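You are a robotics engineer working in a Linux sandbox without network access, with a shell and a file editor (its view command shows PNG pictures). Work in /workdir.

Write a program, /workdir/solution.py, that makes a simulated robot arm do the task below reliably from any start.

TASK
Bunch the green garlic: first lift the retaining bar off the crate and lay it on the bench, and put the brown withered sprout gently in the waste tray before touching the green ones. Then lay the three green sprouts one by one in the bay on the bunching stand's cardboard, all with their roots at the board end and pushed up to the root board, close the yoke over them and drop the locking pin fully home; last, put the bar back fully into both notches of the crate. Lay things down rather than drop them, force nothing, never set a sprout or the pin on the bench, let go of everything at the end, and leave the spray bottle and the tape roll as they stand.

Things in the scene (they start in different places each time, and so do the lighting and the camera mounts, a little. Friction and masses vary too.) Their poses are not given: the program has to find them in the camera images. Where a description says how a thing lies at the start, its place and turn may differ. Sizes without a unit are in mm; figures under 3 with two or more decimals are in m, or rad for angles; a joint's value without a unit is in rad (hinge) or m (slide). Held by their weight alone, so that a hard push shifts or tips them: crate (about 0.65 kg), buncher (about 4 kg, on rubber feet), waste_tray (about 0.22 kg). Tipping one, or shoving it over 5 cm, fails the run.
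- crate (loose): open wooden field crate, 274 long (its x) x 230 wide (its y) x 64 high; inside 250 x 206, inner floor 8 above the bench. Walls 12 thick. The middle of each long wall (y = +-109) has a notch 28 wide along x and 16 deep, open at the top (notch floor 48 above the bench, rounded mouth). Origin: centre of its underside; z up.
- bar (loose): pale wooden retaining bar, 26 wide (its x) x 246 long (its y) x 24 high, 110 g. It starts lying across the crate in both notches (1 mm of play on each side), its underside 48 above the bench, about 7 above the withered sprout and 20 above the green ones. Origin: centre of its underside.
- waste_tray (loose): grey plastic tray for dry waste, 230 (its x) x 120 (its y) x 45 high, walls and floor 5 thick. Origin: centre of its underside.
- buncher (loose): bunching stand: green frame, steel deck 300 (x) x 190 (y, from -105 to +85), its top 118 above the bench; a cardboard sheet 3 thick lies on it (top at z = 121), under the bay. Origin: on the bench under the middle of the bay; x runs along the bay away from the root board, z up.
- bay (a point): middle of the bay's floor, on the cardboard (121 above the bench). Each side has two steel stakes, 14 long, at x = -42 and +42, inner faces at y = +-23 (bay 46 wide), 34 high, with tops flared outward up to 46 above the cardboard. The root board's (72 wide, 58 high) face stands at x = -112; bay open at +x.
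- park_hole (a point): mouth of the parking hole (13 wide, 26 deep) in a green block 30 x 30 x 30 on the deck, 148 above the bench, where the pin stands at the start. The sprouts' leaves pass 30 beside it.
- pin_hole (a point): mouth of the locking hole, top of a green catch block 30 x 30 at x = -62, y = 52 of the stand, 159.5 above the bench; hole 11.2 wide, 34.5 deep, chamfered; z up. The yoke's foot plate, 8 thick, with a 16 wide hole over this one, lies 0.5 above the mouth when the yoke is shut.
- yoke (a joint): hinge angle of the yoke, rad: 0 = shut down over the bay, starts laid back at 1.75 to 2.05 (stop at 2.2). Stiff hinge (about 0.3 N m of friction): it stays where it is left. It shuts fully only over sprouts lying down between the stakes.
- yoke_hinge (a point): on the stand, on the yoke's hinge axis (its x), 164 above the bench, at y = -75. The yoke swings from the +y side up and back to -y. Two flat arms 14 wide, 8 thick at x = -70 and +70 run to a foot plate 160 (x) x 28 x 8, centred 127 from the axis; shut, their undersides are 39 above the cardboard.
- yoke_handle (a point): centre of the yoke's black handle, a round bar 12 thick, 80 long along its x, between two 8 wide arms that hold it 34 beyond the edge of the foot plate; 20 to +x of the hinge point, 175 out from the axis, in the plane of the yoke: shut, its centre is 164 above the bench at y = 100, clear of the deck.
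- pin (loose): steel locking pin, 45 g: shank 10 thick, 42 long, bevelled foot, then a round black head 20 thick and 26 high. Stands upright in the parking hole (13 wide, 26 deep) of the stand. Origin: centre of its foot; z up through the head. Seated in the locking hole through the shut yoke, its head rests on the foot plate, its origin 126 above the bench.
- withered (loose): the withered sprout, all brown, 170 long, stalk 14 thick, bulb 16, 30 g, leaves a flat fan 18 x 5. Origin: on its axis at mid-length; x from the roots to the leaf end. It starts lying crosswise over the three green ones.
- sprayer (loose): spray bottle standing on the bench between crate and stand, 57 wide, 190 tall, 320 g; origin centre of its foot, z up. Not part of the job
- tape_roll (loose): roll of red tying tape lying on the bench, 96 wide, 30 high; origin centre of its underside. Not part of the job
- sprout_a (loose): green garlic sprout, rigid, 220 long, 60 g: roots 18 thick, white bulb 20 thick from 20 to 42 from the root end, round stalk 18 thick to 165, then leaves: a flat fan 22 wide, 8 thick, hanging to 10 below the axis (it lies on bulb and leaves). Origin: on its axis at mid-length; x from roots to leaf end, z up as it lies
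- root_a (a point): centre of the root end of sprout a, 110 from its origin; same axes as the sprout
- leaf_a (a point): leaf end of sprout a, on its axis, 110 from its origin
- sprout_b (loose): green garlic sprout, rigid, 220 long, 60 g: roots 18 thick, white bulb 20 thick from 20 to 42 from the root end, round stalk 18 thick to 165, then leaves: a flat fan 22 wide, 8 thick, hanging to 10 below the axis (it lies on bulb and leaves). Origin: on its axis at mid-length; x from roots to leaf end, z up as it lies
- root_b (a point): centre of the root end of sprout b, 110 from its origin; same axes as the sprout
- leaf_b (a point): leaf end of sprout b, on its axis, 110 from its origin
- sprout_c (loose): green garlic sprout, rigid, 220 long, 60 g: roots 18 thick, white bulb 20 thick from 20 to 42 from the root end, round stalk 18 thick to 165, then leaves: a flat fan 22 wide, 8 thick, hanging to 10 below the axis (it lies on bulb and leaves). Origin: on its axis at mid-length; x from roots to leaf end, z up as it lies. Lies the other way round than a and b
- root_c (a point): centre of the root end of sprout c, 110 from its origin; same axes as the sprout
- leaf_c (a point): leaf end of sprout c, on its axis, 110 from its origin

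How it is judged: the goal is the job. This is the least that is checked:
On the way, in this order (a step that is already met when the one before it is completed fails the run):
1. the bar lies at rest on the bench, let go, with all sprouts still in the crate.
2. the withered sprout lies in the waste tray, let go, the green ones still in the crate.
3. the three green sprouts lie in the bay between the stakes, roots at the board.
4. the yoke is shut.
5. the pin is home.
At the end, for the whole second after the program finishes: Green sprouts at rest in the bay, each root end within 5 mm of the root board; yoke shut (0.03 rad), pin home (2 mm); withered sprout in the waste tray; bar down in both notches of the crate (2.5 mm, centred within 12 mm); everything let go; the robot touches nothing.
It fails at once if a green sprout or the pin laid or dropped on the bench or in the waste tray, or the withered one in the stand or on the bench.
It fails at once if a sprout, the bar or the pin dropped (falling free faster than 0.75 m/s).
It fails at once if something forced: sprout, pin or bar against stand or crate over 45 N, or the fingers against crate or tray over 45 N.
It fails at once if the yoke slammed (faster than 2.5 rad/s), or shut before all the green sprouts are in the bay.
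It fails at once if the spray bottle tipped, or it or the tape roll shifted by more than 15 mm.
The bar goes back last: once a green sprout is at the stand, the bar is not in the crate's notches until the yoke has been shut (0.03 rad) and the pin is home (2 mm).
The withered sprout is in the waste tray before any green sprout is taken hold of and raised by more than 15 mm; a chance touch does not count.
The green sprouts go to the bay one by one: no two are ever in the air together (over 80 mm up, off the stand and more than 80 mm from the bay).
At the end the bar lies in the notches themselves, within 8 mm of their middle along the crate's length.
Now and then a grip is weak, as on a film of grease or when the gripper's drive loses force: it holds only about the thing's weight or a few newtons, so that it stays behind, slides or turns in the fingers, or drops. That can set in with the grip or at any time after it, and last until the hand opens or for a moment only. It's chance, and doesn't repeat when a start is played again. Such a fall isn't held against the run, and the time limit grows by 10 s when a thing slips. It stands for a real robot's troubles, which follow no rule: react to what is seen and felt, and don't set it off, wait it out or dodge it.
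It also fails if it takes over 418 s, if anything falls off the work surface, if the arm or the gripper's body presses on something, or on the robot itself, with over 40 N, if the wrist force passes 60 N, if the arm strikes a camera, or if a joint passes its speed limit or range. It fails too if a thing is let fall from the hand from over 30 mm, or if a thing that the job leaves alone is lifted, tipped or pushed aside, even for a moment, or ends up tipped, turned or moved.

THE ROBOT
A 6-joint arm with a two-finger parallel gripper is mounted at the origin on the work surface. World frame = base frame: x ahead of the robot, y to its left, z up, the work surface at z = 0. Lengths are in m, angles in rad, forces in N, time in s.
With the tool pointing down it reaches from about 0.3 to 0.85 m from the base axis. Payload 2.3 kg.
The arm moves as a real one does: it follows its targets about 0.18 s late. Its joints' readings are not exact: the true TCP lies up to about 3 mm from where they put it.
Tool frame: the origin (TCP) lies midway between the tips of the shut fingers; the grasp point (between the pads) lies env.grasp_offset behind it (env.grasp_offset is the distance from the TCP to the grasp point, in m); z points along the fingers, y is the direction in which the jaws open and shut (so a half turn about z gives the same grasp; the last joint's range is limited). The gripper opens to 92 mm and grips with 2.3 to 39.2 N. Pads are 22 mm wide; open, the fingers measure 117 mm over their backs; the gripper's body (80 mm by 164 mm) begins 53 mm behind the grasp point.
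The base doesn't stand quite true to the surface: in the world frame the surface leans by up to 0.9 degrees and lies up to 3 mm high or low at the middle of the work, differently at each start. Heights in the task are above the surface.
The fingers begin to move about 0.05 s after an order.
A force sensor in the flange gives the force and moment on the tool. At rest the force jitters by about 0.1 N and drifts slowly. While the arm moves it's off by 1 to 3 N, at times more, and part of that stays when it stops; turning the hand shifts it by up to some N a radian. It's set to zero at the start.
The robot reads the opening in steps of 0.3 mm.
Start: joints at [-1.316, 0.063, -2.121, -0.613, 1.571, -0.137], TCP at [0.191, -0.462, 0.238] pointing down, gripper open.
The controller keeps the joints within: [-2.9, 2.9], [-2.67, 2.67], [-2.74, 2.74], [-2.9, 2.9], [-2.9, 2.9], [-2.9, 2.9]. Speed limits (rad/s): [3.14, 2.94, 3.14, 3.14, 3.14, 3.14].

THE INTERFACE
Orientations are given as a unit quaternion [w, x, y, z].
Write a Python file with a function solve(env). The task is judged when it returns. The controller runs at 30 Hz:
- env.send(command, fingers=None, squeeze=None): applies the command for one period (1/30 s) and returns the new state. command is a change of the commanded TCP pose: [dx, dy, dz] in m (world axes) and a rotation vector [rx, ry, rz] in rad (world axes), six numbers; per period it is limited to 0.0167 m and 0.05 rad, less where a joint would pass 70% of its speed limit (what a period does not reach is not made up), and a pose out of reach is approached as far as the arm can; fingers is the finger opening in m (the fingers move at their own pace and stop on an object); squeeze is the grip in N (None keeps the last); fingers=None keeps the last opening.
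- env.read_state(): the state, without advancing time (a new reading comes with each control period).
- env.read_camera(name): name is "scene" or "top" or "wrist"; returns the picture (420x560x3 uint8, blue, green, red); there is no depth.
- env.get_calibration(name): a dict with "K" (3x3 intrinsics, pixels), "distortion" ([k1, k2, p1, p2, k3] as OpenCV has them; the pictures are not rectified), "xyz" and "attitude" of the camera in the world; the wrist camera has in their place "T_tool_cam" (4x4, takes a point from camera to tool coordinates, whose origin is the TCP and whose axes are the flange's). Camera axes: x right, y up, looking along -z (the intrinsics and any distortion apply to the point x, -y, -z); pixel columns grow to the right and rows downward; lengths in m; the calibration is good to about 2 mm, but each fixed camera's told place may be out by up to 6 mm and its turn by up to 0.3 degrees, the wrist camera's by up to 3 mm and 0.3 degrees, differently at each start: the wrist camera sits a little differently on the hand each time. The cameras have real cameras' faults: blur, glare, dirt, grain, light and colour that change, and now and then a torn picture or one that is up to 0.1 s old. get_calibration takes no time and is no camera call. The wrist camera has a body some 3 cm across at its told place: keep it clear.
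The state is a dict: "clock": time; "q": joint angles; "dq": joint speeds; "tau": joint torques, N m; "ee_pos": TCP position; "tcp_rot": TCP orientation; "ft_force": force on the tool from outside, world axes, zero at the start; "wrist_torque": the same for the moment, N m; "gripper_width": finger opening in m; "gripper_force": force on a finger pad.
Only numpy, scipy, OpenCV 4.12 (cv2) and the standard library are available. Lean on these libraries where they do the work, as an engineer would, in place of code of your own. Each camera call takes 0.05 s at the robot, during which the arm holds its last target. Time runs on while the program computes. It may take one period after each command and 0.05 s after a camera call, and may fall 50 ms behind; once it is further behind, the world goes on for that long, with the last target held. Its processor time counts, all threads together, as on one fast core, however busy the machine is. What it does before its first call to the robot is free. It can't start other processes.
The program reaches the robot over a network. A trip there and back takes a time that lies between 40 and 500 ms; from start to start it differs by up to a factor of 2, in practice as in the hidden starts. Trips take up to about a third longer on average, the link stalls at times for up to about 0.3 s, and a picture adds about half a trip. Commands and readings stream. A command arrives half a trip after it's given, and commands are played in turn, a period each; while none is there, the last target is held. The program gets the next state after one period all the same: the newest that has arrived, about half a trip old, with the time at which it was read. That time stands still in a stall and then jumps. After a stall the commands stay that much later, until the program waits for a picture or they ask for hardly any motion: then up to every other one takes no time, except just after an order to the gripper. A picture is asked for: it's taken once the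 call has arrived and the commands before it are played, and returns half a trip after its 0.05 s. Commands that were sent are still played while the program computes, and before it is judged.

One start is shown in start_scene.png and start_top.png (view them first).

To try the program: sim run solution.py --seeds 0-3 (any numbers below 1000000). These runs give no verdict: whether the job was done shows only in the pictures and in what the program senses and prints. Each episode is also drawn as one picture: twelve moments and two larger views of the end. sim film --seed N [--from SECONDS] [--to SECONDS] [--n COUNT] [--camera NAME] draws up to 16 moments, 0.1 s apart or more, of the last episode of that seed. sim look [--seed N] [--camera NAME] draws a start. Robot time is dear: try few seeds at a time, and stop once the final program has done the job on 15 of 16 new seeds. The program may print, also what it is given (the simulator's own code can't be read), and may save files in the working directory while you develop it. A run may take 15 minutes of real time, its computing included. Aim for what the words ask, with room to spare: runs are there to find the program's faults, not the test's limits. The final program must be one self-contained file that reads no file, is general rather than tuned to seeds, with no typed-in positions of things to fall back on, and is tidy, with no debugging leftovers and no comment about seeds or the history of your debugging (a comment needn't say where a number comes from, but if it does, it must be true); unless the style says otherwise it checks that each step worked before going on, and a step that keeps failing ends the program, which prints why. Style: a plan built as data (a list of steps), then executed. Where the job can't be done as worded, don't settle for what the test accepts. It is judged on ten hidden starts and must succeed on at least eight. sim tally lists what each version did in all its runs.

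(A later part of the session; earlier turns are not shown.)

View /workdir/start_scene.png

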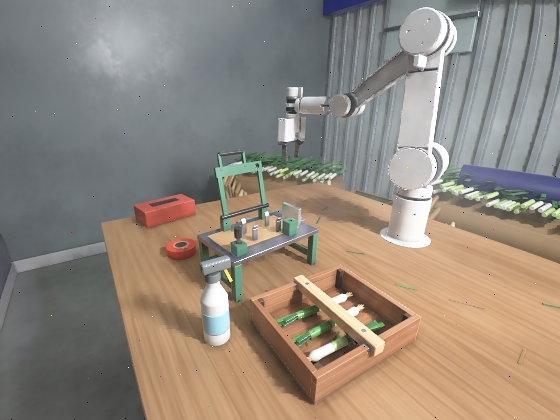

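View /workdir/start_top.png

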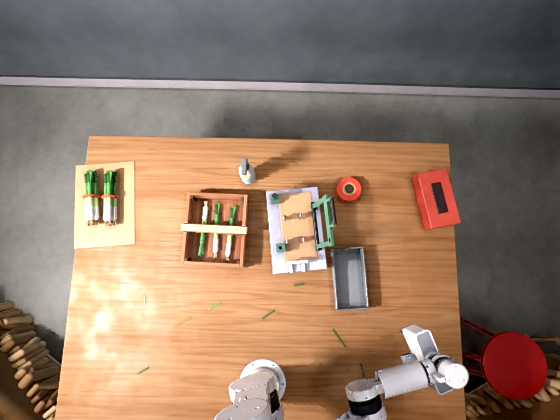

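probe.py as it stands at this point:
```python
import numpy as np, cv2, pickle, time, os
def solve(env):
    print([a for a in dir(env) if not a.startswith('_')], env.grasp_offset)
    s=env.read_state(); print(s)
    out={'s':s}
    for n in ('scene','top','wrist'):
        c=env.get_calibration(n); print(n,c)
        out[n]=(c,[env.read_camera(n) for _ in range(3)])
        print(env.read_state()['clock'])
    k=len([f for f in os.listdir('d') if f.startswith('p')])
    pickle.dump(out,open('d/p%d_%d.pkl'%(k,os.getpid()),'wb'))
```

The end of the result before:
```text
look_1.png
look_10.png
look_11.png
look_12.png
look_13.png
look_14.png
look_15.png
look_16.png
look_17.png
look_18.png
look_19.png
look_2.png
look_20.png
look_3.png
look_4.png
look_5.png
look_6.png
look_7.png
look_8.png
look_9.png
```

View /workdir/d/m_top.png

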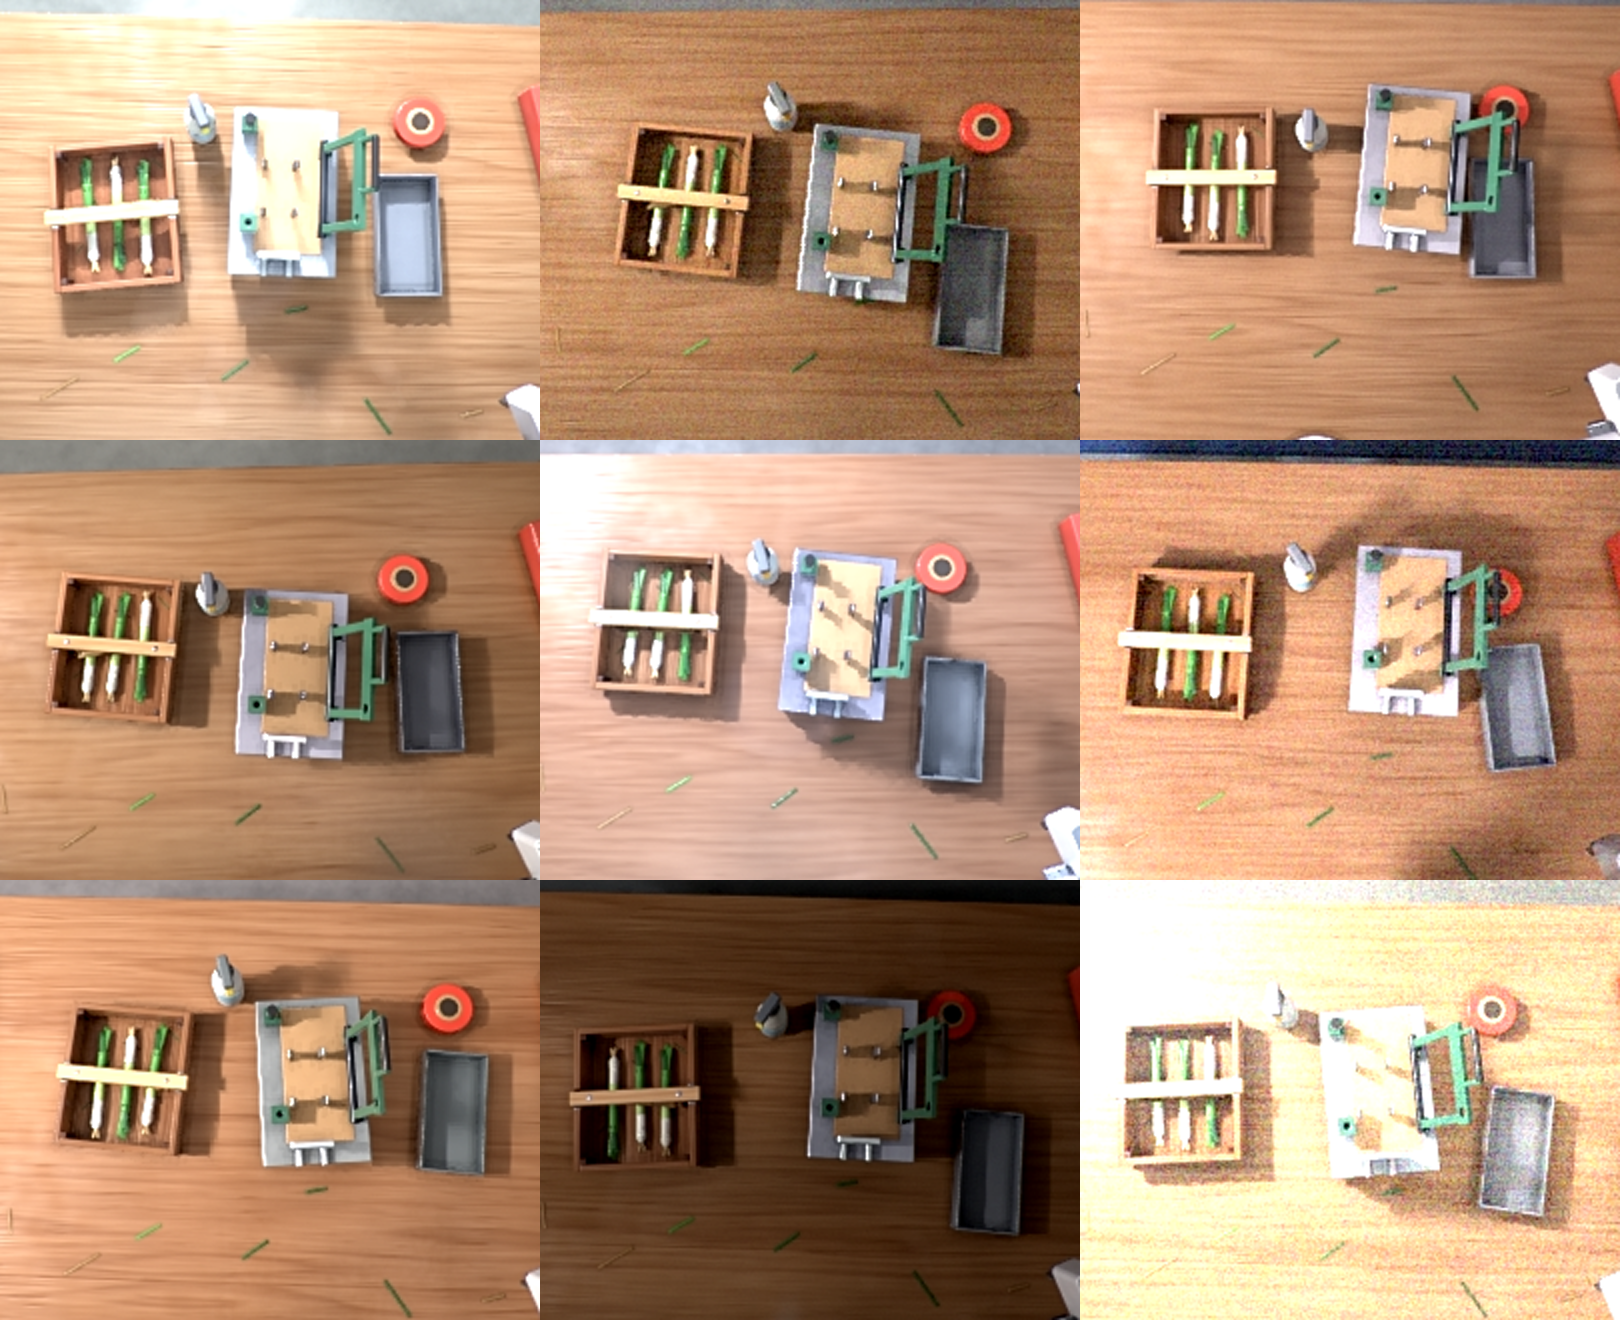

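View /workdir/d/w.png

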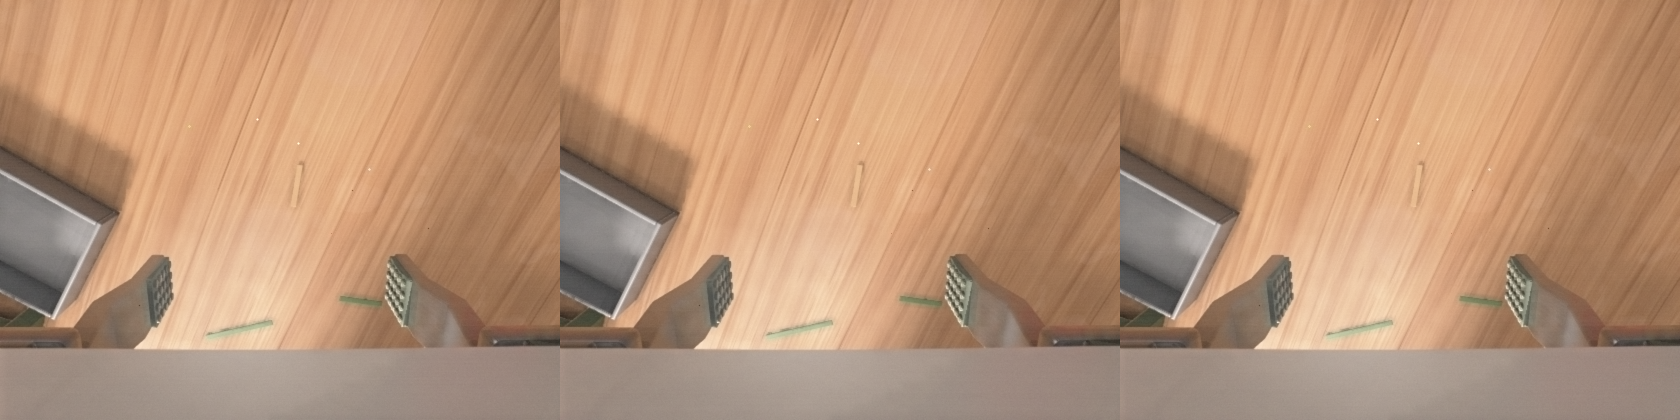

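```bash
cd /workdir; cat > probe.py <<'E'
import numpy as np, cv2, pickle, time, os
from scipy.spatial.transform import Rotation as Rot
def R_of(q): return Rot.from_quat(q,scalar_first=True)
def down(yaw): return Rot.from_euler('z',yaw)*Rot.from_euler('x',np.pi)
def solve(env):
    s=env.read_state()
    out={'cal':{n:env.get_calibration(n) for n in ('scene','top','wrist')},'views':[],'log':[]}
    for n in ('scene','top','top','top','wrist'):
        out['views'].append((n,env.read_camera(n),env.read_state()))
    P=s['ee_pos'].copy(); R=R_of(s['tcp_rot']); yaw=-1.179
    def go(p,y,f=None):
        nonlocal P,R,yaw
        p=np.array(p); T=max(np.linalg.norm(p-P)/0.22,abs(y-yaw)/0.85,0.5); n=int(T*30)
        p0=P.copy(); y0=yaw
        for i in range(1,n+1+25):
            u=min(1,i/n); u=u*u*(3-2*u)
            pn=p0+(p-p0)*u; Rn=down(y0+(y-y0)*u); rv=(Rn*R.inv()).as_rotvec()
            st=env.send(np.r_[pn-P,rv],fingers=f); P=pn;R=Rn
            out['log'].append((P.copy(),st))
        yaw=y
        im=env.read_camera('wrist'); st=env.read_state()
        out['views'].append(('wrist',im,st))
        print(round(st['clock'],2),np.round((st['ee_pos']-P)*1000,2),np.round((R_of(st['tcp_rot'])*R.inv()).as_rotvec(),4),st['q'].round(2),st['ft_force'].round(1))
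    go([.25,-.42,.38],-1.179)
    go([.45,-.30,.38],0)
    go([.50,-.07,.38],0)
    go([.55,-.03,.38],1.57)
    go([.55,-.07,.38],-1.57)
    go([.50,.24,.38],0)
    go([.52,.24,.22],0)
    go([.55,.24,.22],1.57)
    go([.55,.26,.22],-1.57,0.02)
    out['views'].append(('scene',env.read_camera('scene'),env.read_state()))
    k=len([f for f in os.listdir('d') if f.startswith('q')])
    pickle.dump(out,open('d/q%d_%d.pkl'%(int(out['cal']['top']['xyz'][0]*1e5),0),'wb'))
E
cat > t.py <<'E'
import pickle,glob,numpy as np
from scipy.spatial.transform import Rotation as Rot
c=pickle.load(open(glob.glob('d/p0*')[0],'rb'))['top'][0]
R=Rot.from_quat(c['attitude'],scalar_first=True).as_matrix()
for u,v,z in [(214,229,.07),(293,228,.12),(350,278,.04),(247,178,0)]:
    d=R@np.array([(u-281)/341,-(v-210)/341,-1]); print(c['xyz']+d*(z-c['xyz'][2])/d[2])
E
python3 t.py
```

```text
[0.55508633 0.20886997 0.07      ]
[ 0.55599452 -0.08711983  0.12      ]
[ 0.37897899 -0.30387169  0.04      ]
[0.77284127 0.09797543 0.        ]
```

```bash
cd /workdir; time sim run probe.py --seeds 0-0; ls d; cat > t.py <<'E'
import pickle,glob,numpy as np,cv2,sys
o=pickle.load(open(sys.argv[1],'rb'))
I=[v[1] for v in o['views'] if v[0]=='wrist'][1:]
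cv2.imwrite('d/w.png',np.vstack([np.hstack(I[i*3:i*3+3]) for i in range(3)]))
E
python3 t.py d/q*
```

View /workdir/d/w.png

```text
seed 0: ran (30.33 s, 0.05 s of it while the program computed)
  peaks (forces smoothed over 0.04 s; joint_speed as a share of its limit): {'wrist_N': 1.01, 'joint_speed': 0.41}
  printed:
    3.26 [ 0.1  -0.45  0.37] [-0.0011 -0.0003 -0.0001] [-1.17 -0.12 -1.82 -0.13  1.57  0.  ] [ 0.3  0.1 -0.4]
    5.79 [ 0.09 -0.47  0.55] [-0.0002 -0.0015 -0.    ] [-0.72  0.02 -1.68 -0.13  1.57 -0.72] [-7.8 -3.6 -0.1]
    8.01 [ 0.11 -0.5   0.54] [-0.0002 -0.0015 -0.0001] [-0.28 -0.07 -1.78 -0.13  1.57 -0.28] [-6.8 -3.  -0.6]
    10.99 [ 0.12 -0.48  0.56] [ 0.0014 -0.0003 -0.    ] [-0.18  0.05 -1.65 -0.13  1.57 -1.75] [ -5.8 -12.8  -0.2]
    15.82 [ 0.09 -0.45  0.51] [-0.0014  0.0003 -0.    ] [-0.25  0.06 -1.64 -0.13  1.57  1.32] [ 1.9 -1.  -0. ]
    18.81 [ 0.04 -0.52  0.46] [-0.0003 -0.0011 -0.    ] [ 0.32  0.06 -1.64 -0.13  1.57  0.32] [-7.3 -3.5 -0.1]
    20.64 [ 0.17 -0.45  0.71] [-0.0001 -0.0018  0.    ] [ 0.31  0.28 -1.93 -0.63  1.57  0.31] [-6.7 -3.3 -0.6]
    23.62 [ 0.12 -0.47  0.53] [ 0.0015 -0.0002  0.    ] [ 0.3   0.34 -1.84 -0.61  1.57 -1.27] [ -6.  -12.9  -0.1]
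    28.42 [ 0.12 -0.46  0.55] [-0.0014  0.0002 -0.    ] [ 0.33  0.36 -1.81 -0.59  1.57  1.9 ] [ 1.4 -0.9  0. ]
seed 0 drawn, picture: /workdir/pics/film_2_0.png
1 run
big.png
big2.png
m_scene.png
m_top.png
p0_862.pkl
q41245_0.pkl
scene_1.png
scene_2.png
scene_3.png
scene_4.png
scene_5.png
scene_6.png
scene_7.png
scene_8.png
scene_9.png
top_1.png
top_2.png
top_3.png
top_4.png
top_5.png
top_6.png
top_7.png
top_8.png
top_9.png
w.png

real	0m30.296s
user	0m0.022s
sys	0m0.007s
```

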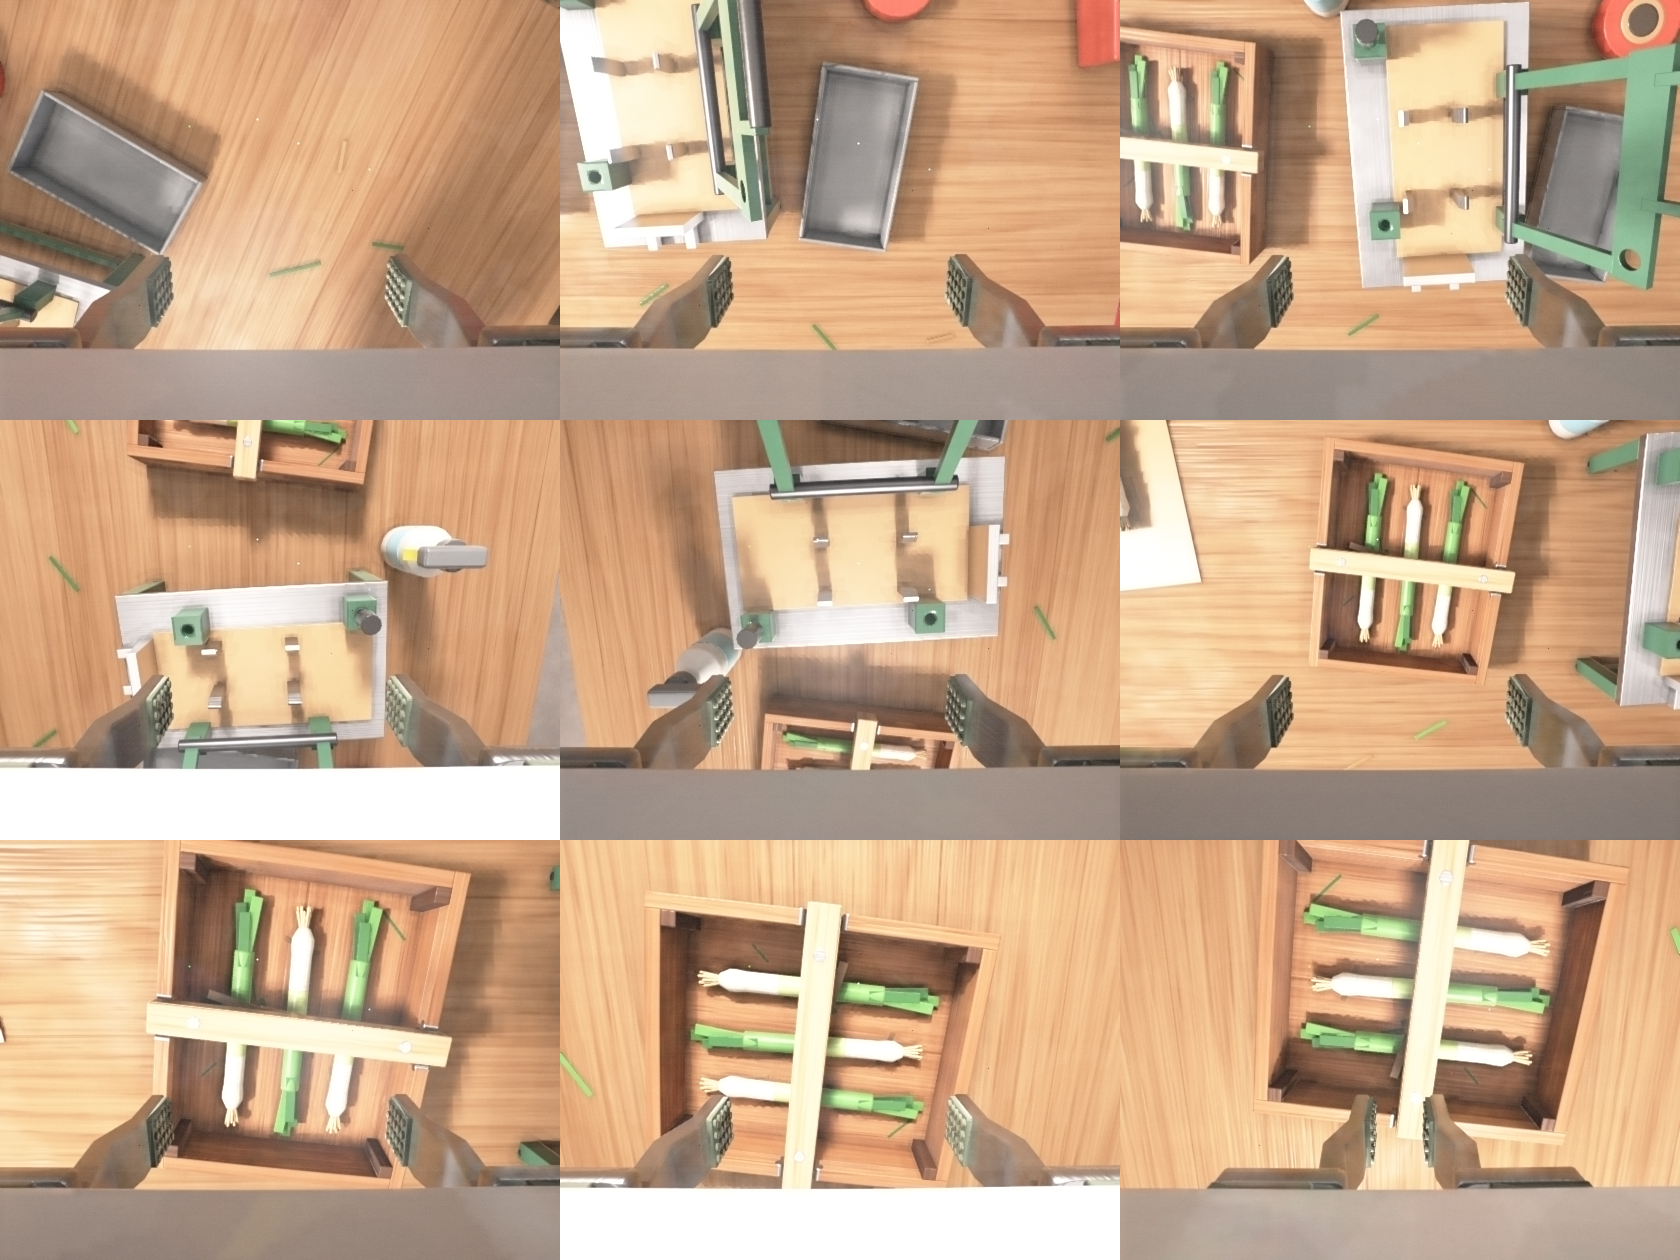

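```bash
cd /workdir; rm d/scene_* d/top_*; cat > vis.py <<'E'
import cv2
import numpy as np
from scipy.optimize import least_squares
from scipy.spatial.transform import Rotation

MM = 1e-3


def pose(xyz=(0, 0, 0), rotvec=(0, 0, 0)):
    T = np.eye(4)
    T[:3, :3] = Rotation.from_rotvec(rotvec).as_matrix()
    T[:3, 3] = xyz
    return T


def quat_pose(xyz, quat):
    return pose(xyz, Rotation.from_quat(quat, scalar_first=True).as_rotvec())


def apply(T, points):
    return np.asarray(points) @ T[:3, :3].T + T[:3, 3]
E
cat > t.py <<'E'
import pickle,glob,numpy as np,cv2,sys
o=pickle.load(open(sys.argv[1],'rb'))
I=[v[1] for v in o['views'] if v[0]=='wrist'][1:]
z=lambda a,f:cv2.resize(a,None,fx=f,fy=f,interpolation=cv2.INTER_CUBIC)
cv2.imwrite('d/w.png',z(I[4][20:270,130:470],5))
cv2.imwrite('d/w2.png',z(I[7][20:350,50:470],4))
cv2.imwrite('d/w3.png',z(I[2][0:310,200:560],4))
E
python3 t.py d/q*
```

View /workdir/d/w.png

View /workdir/d/w2.png

View /workdir/d/w3.png

View /workdir/pics/film_2_0.png

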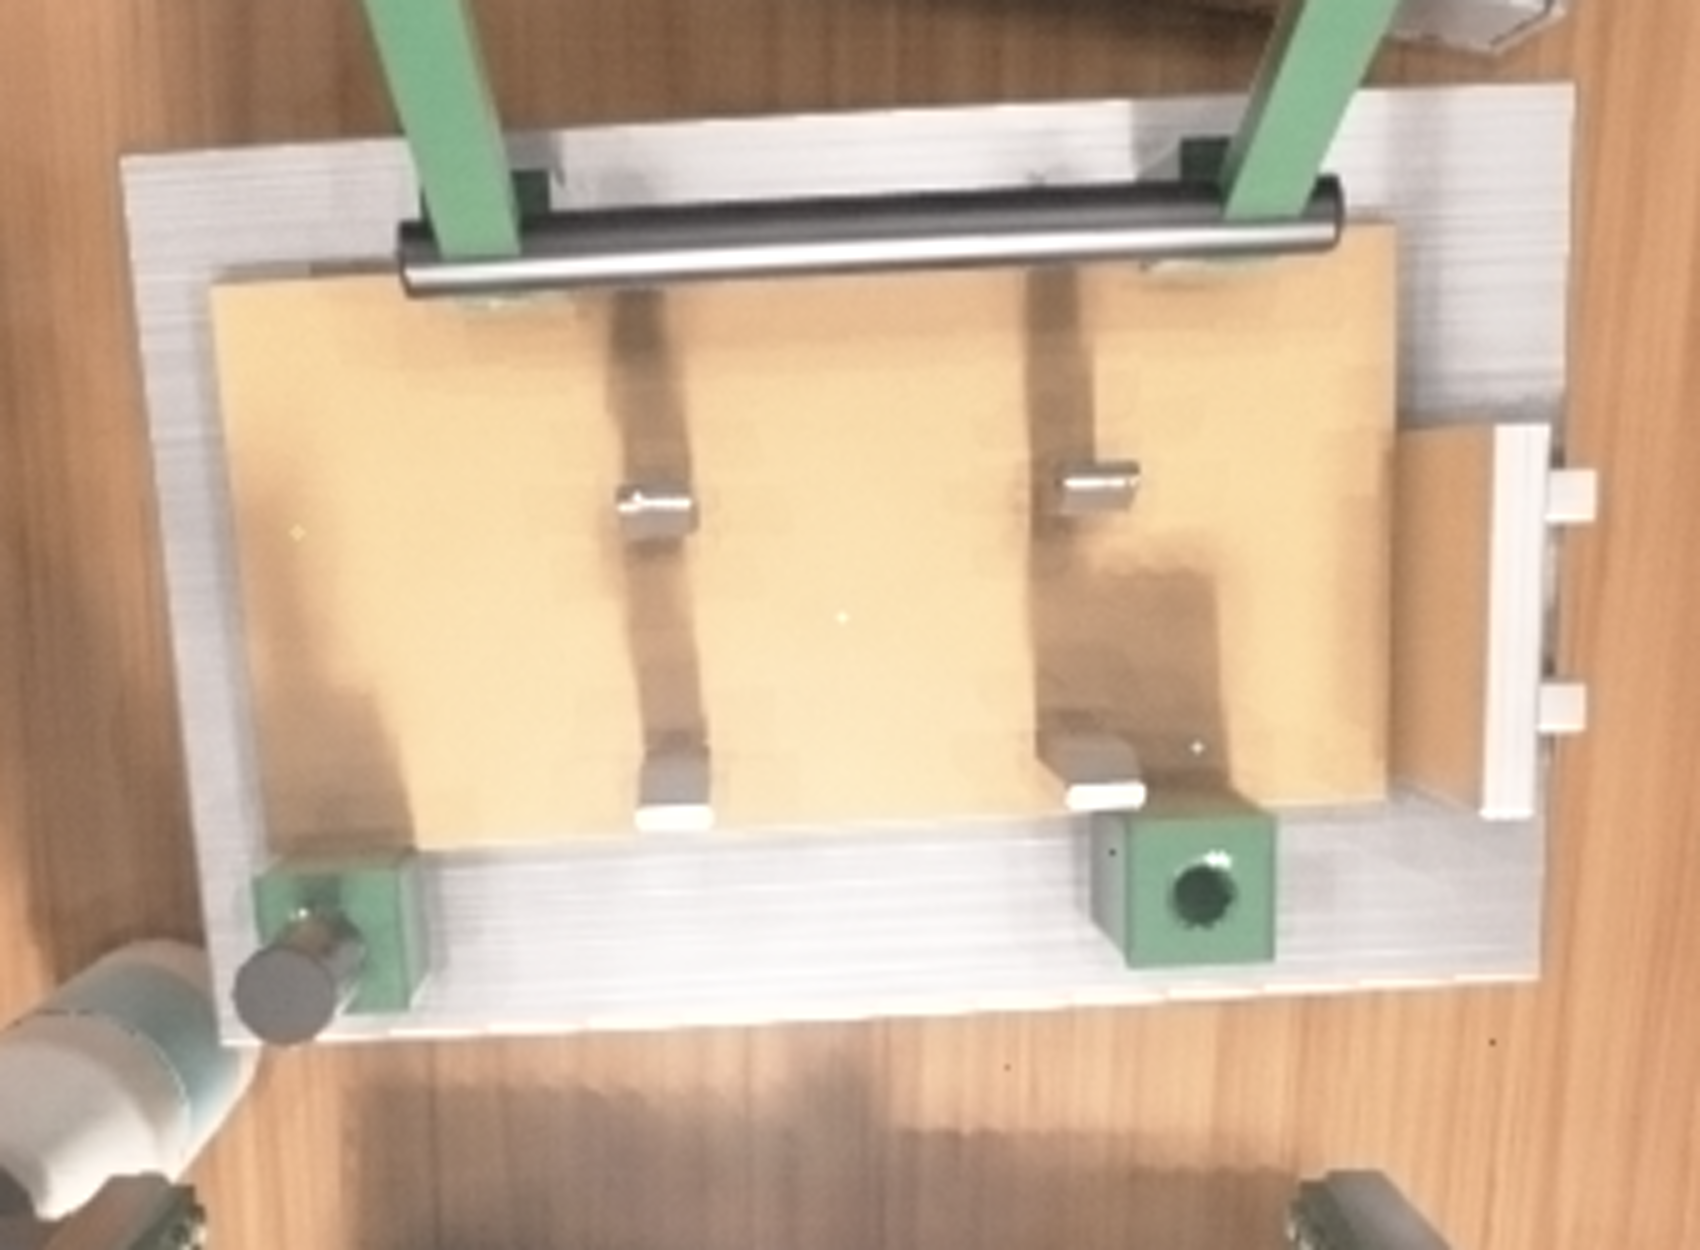

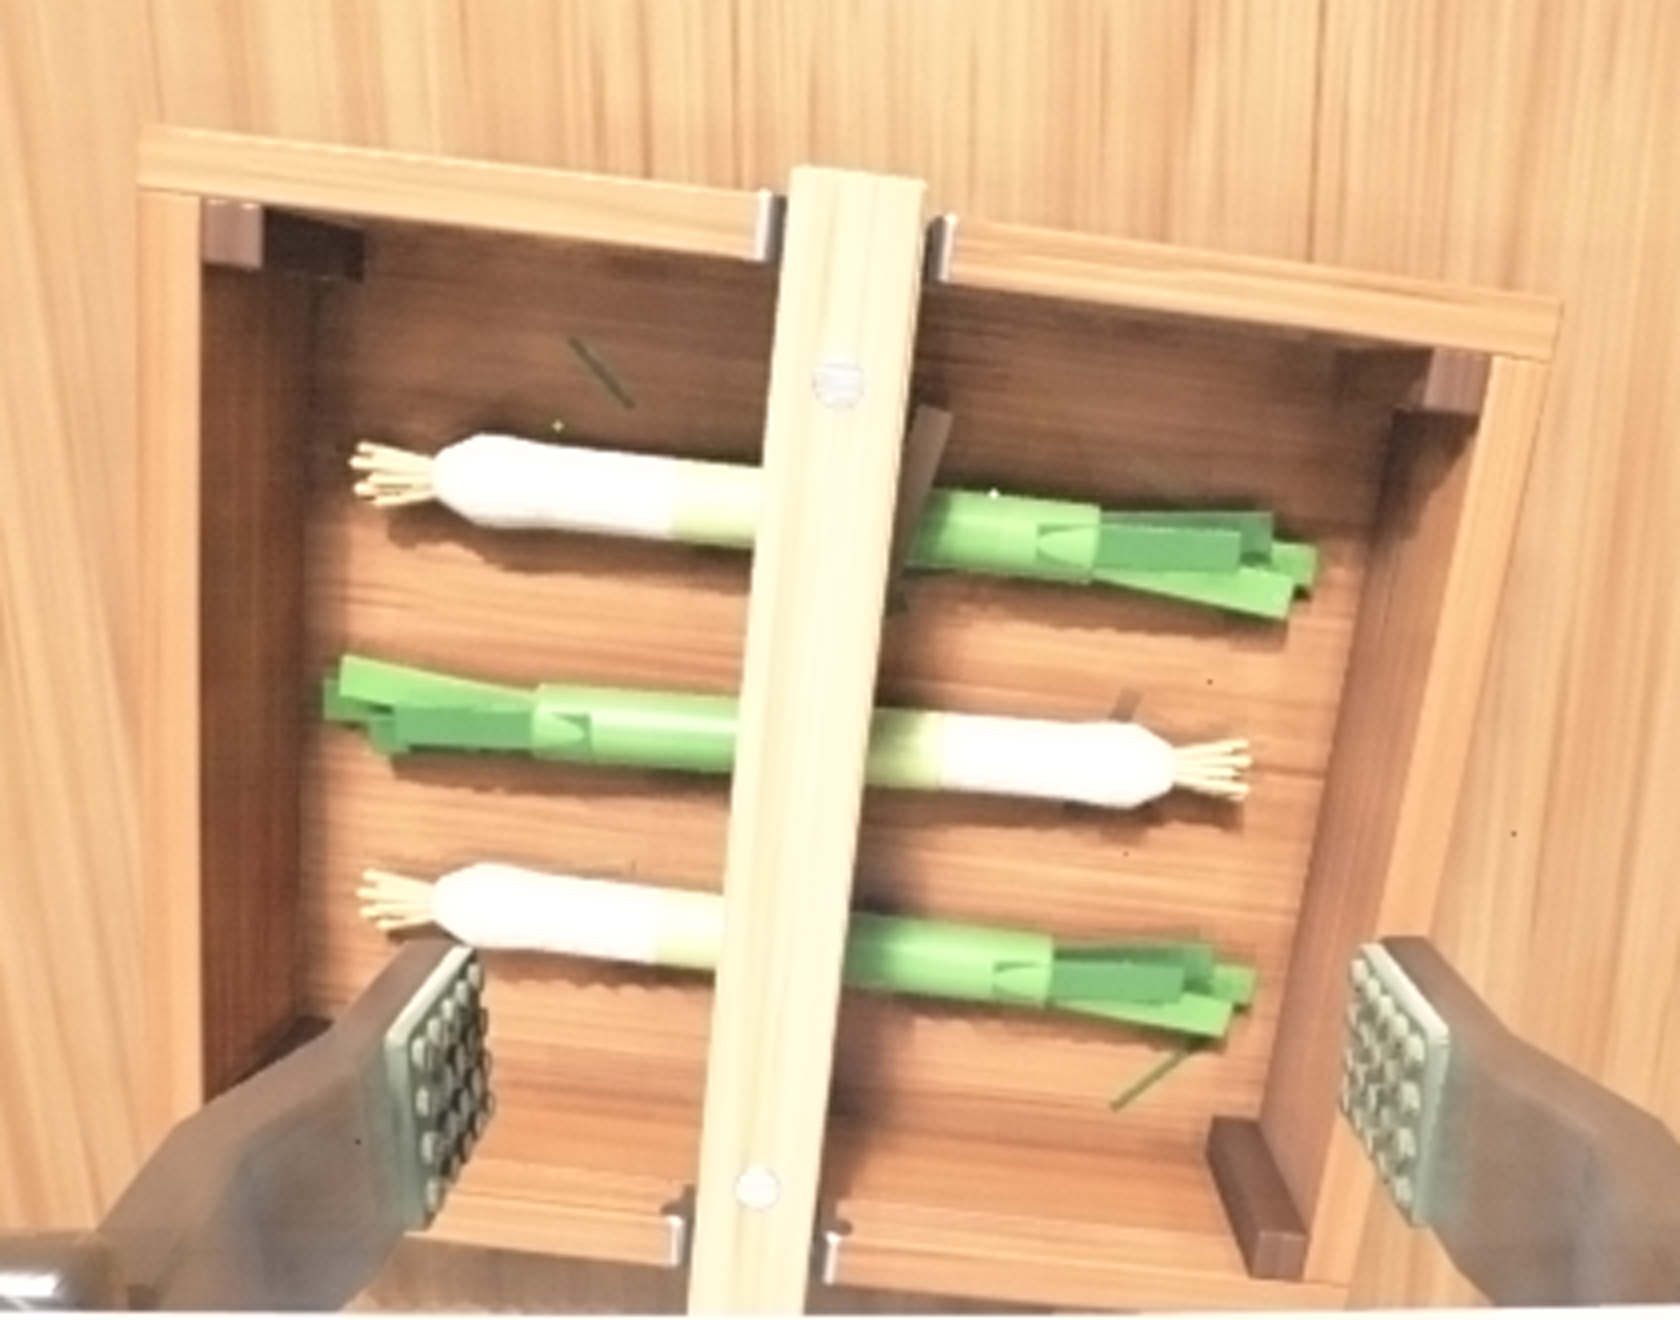

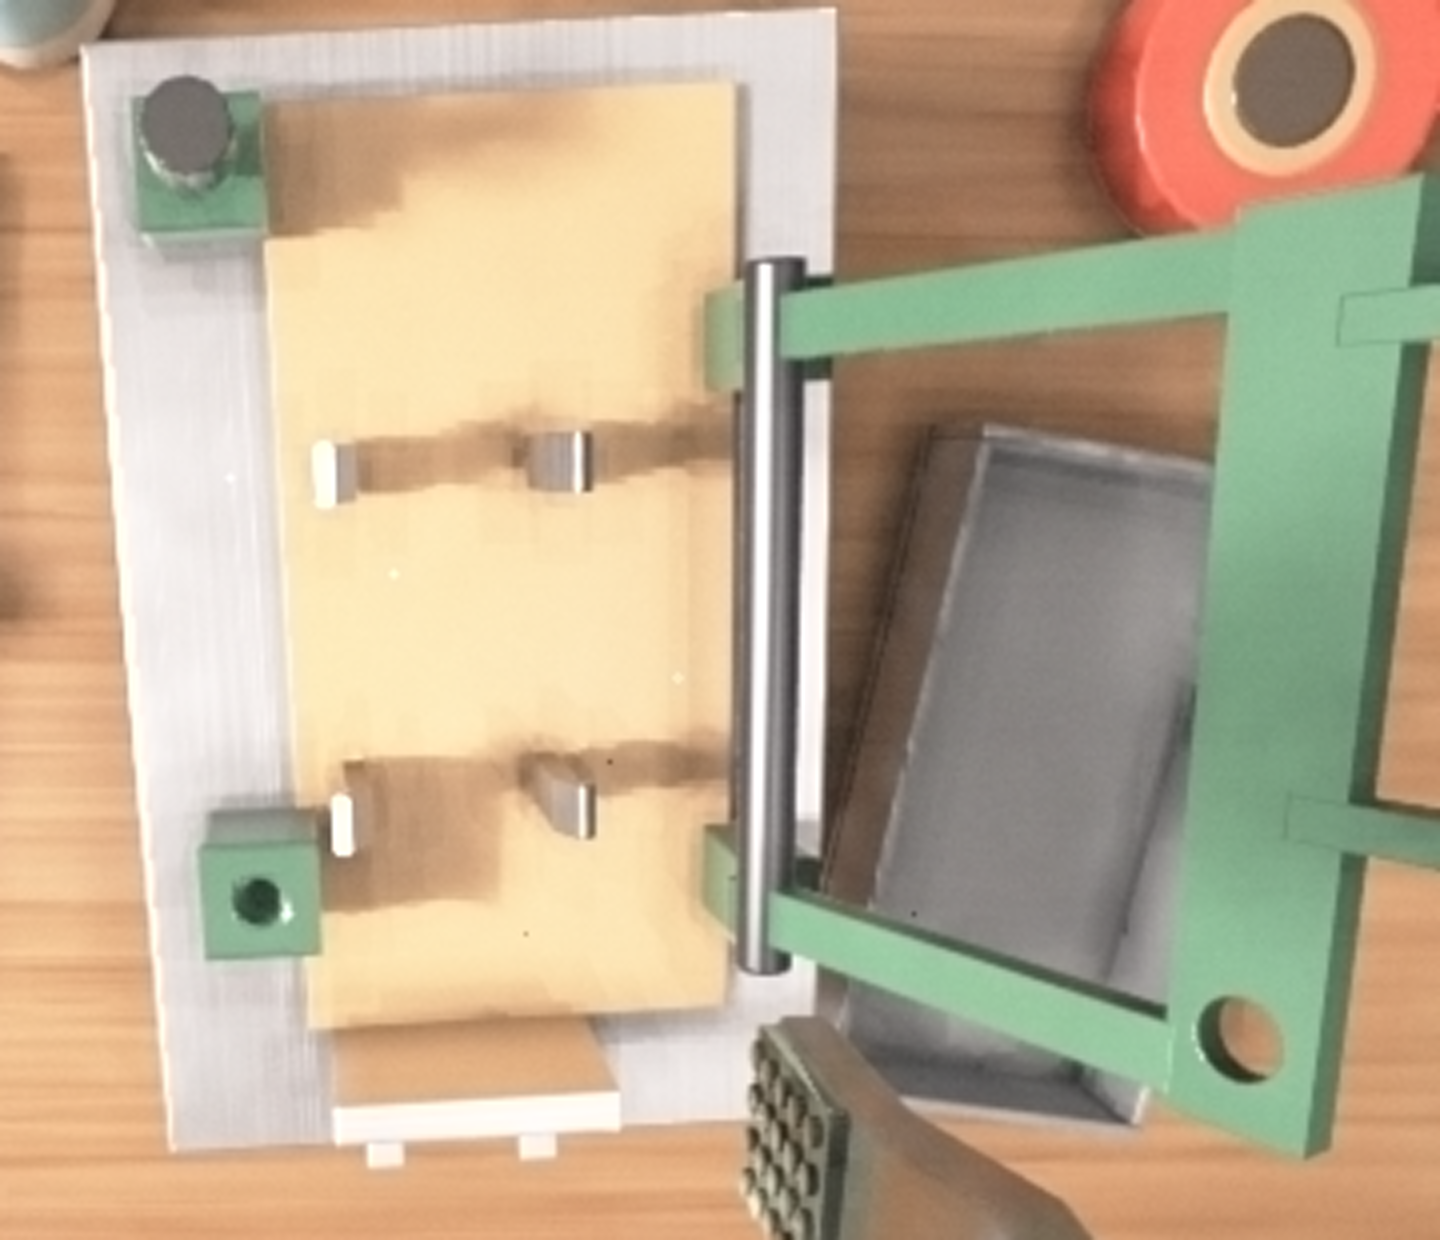

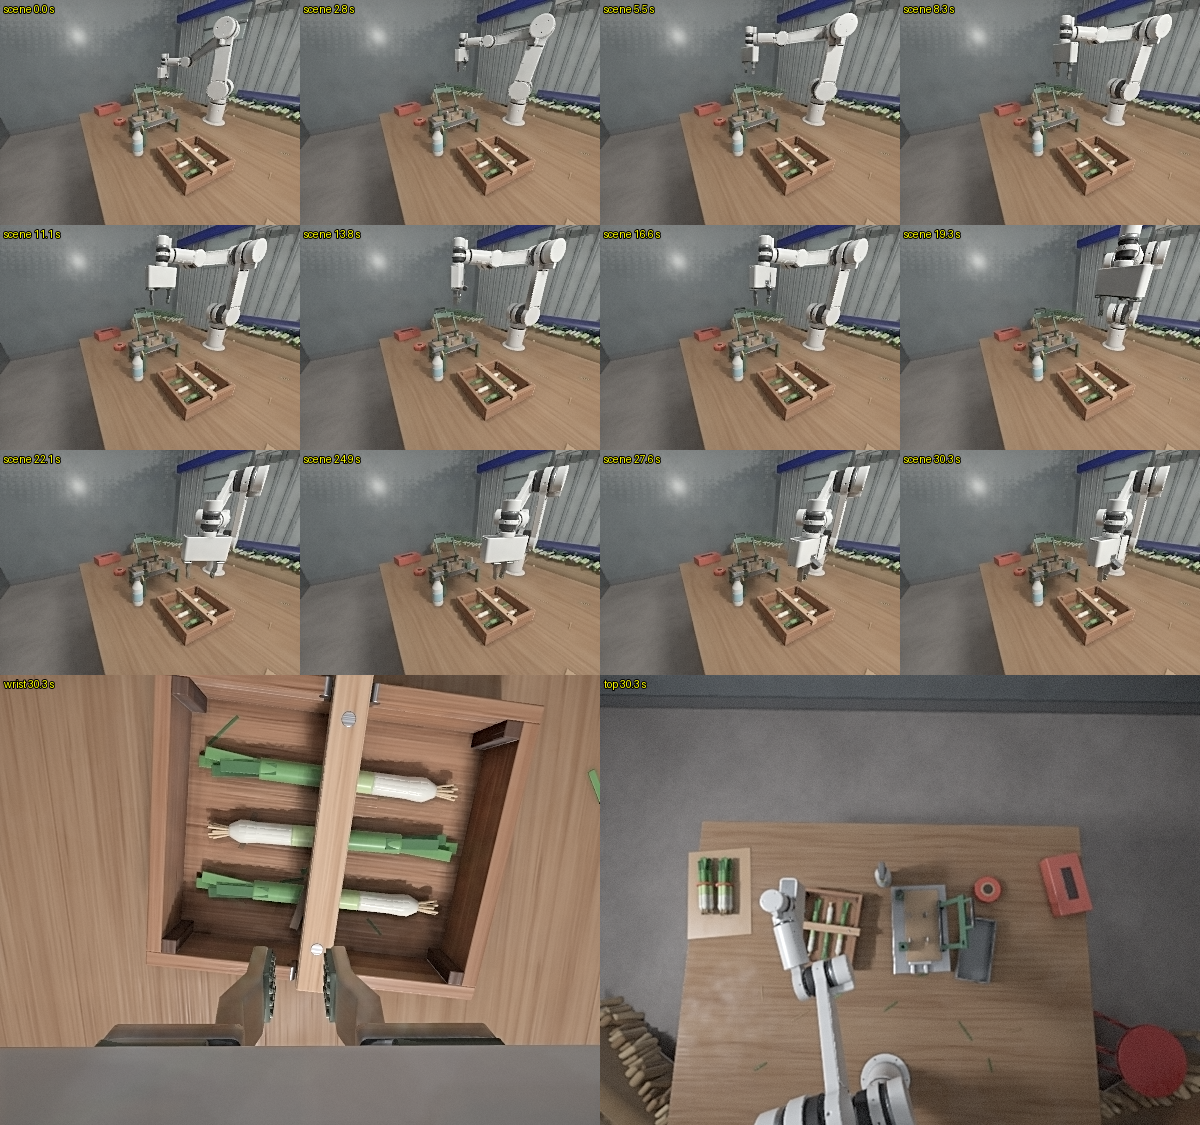

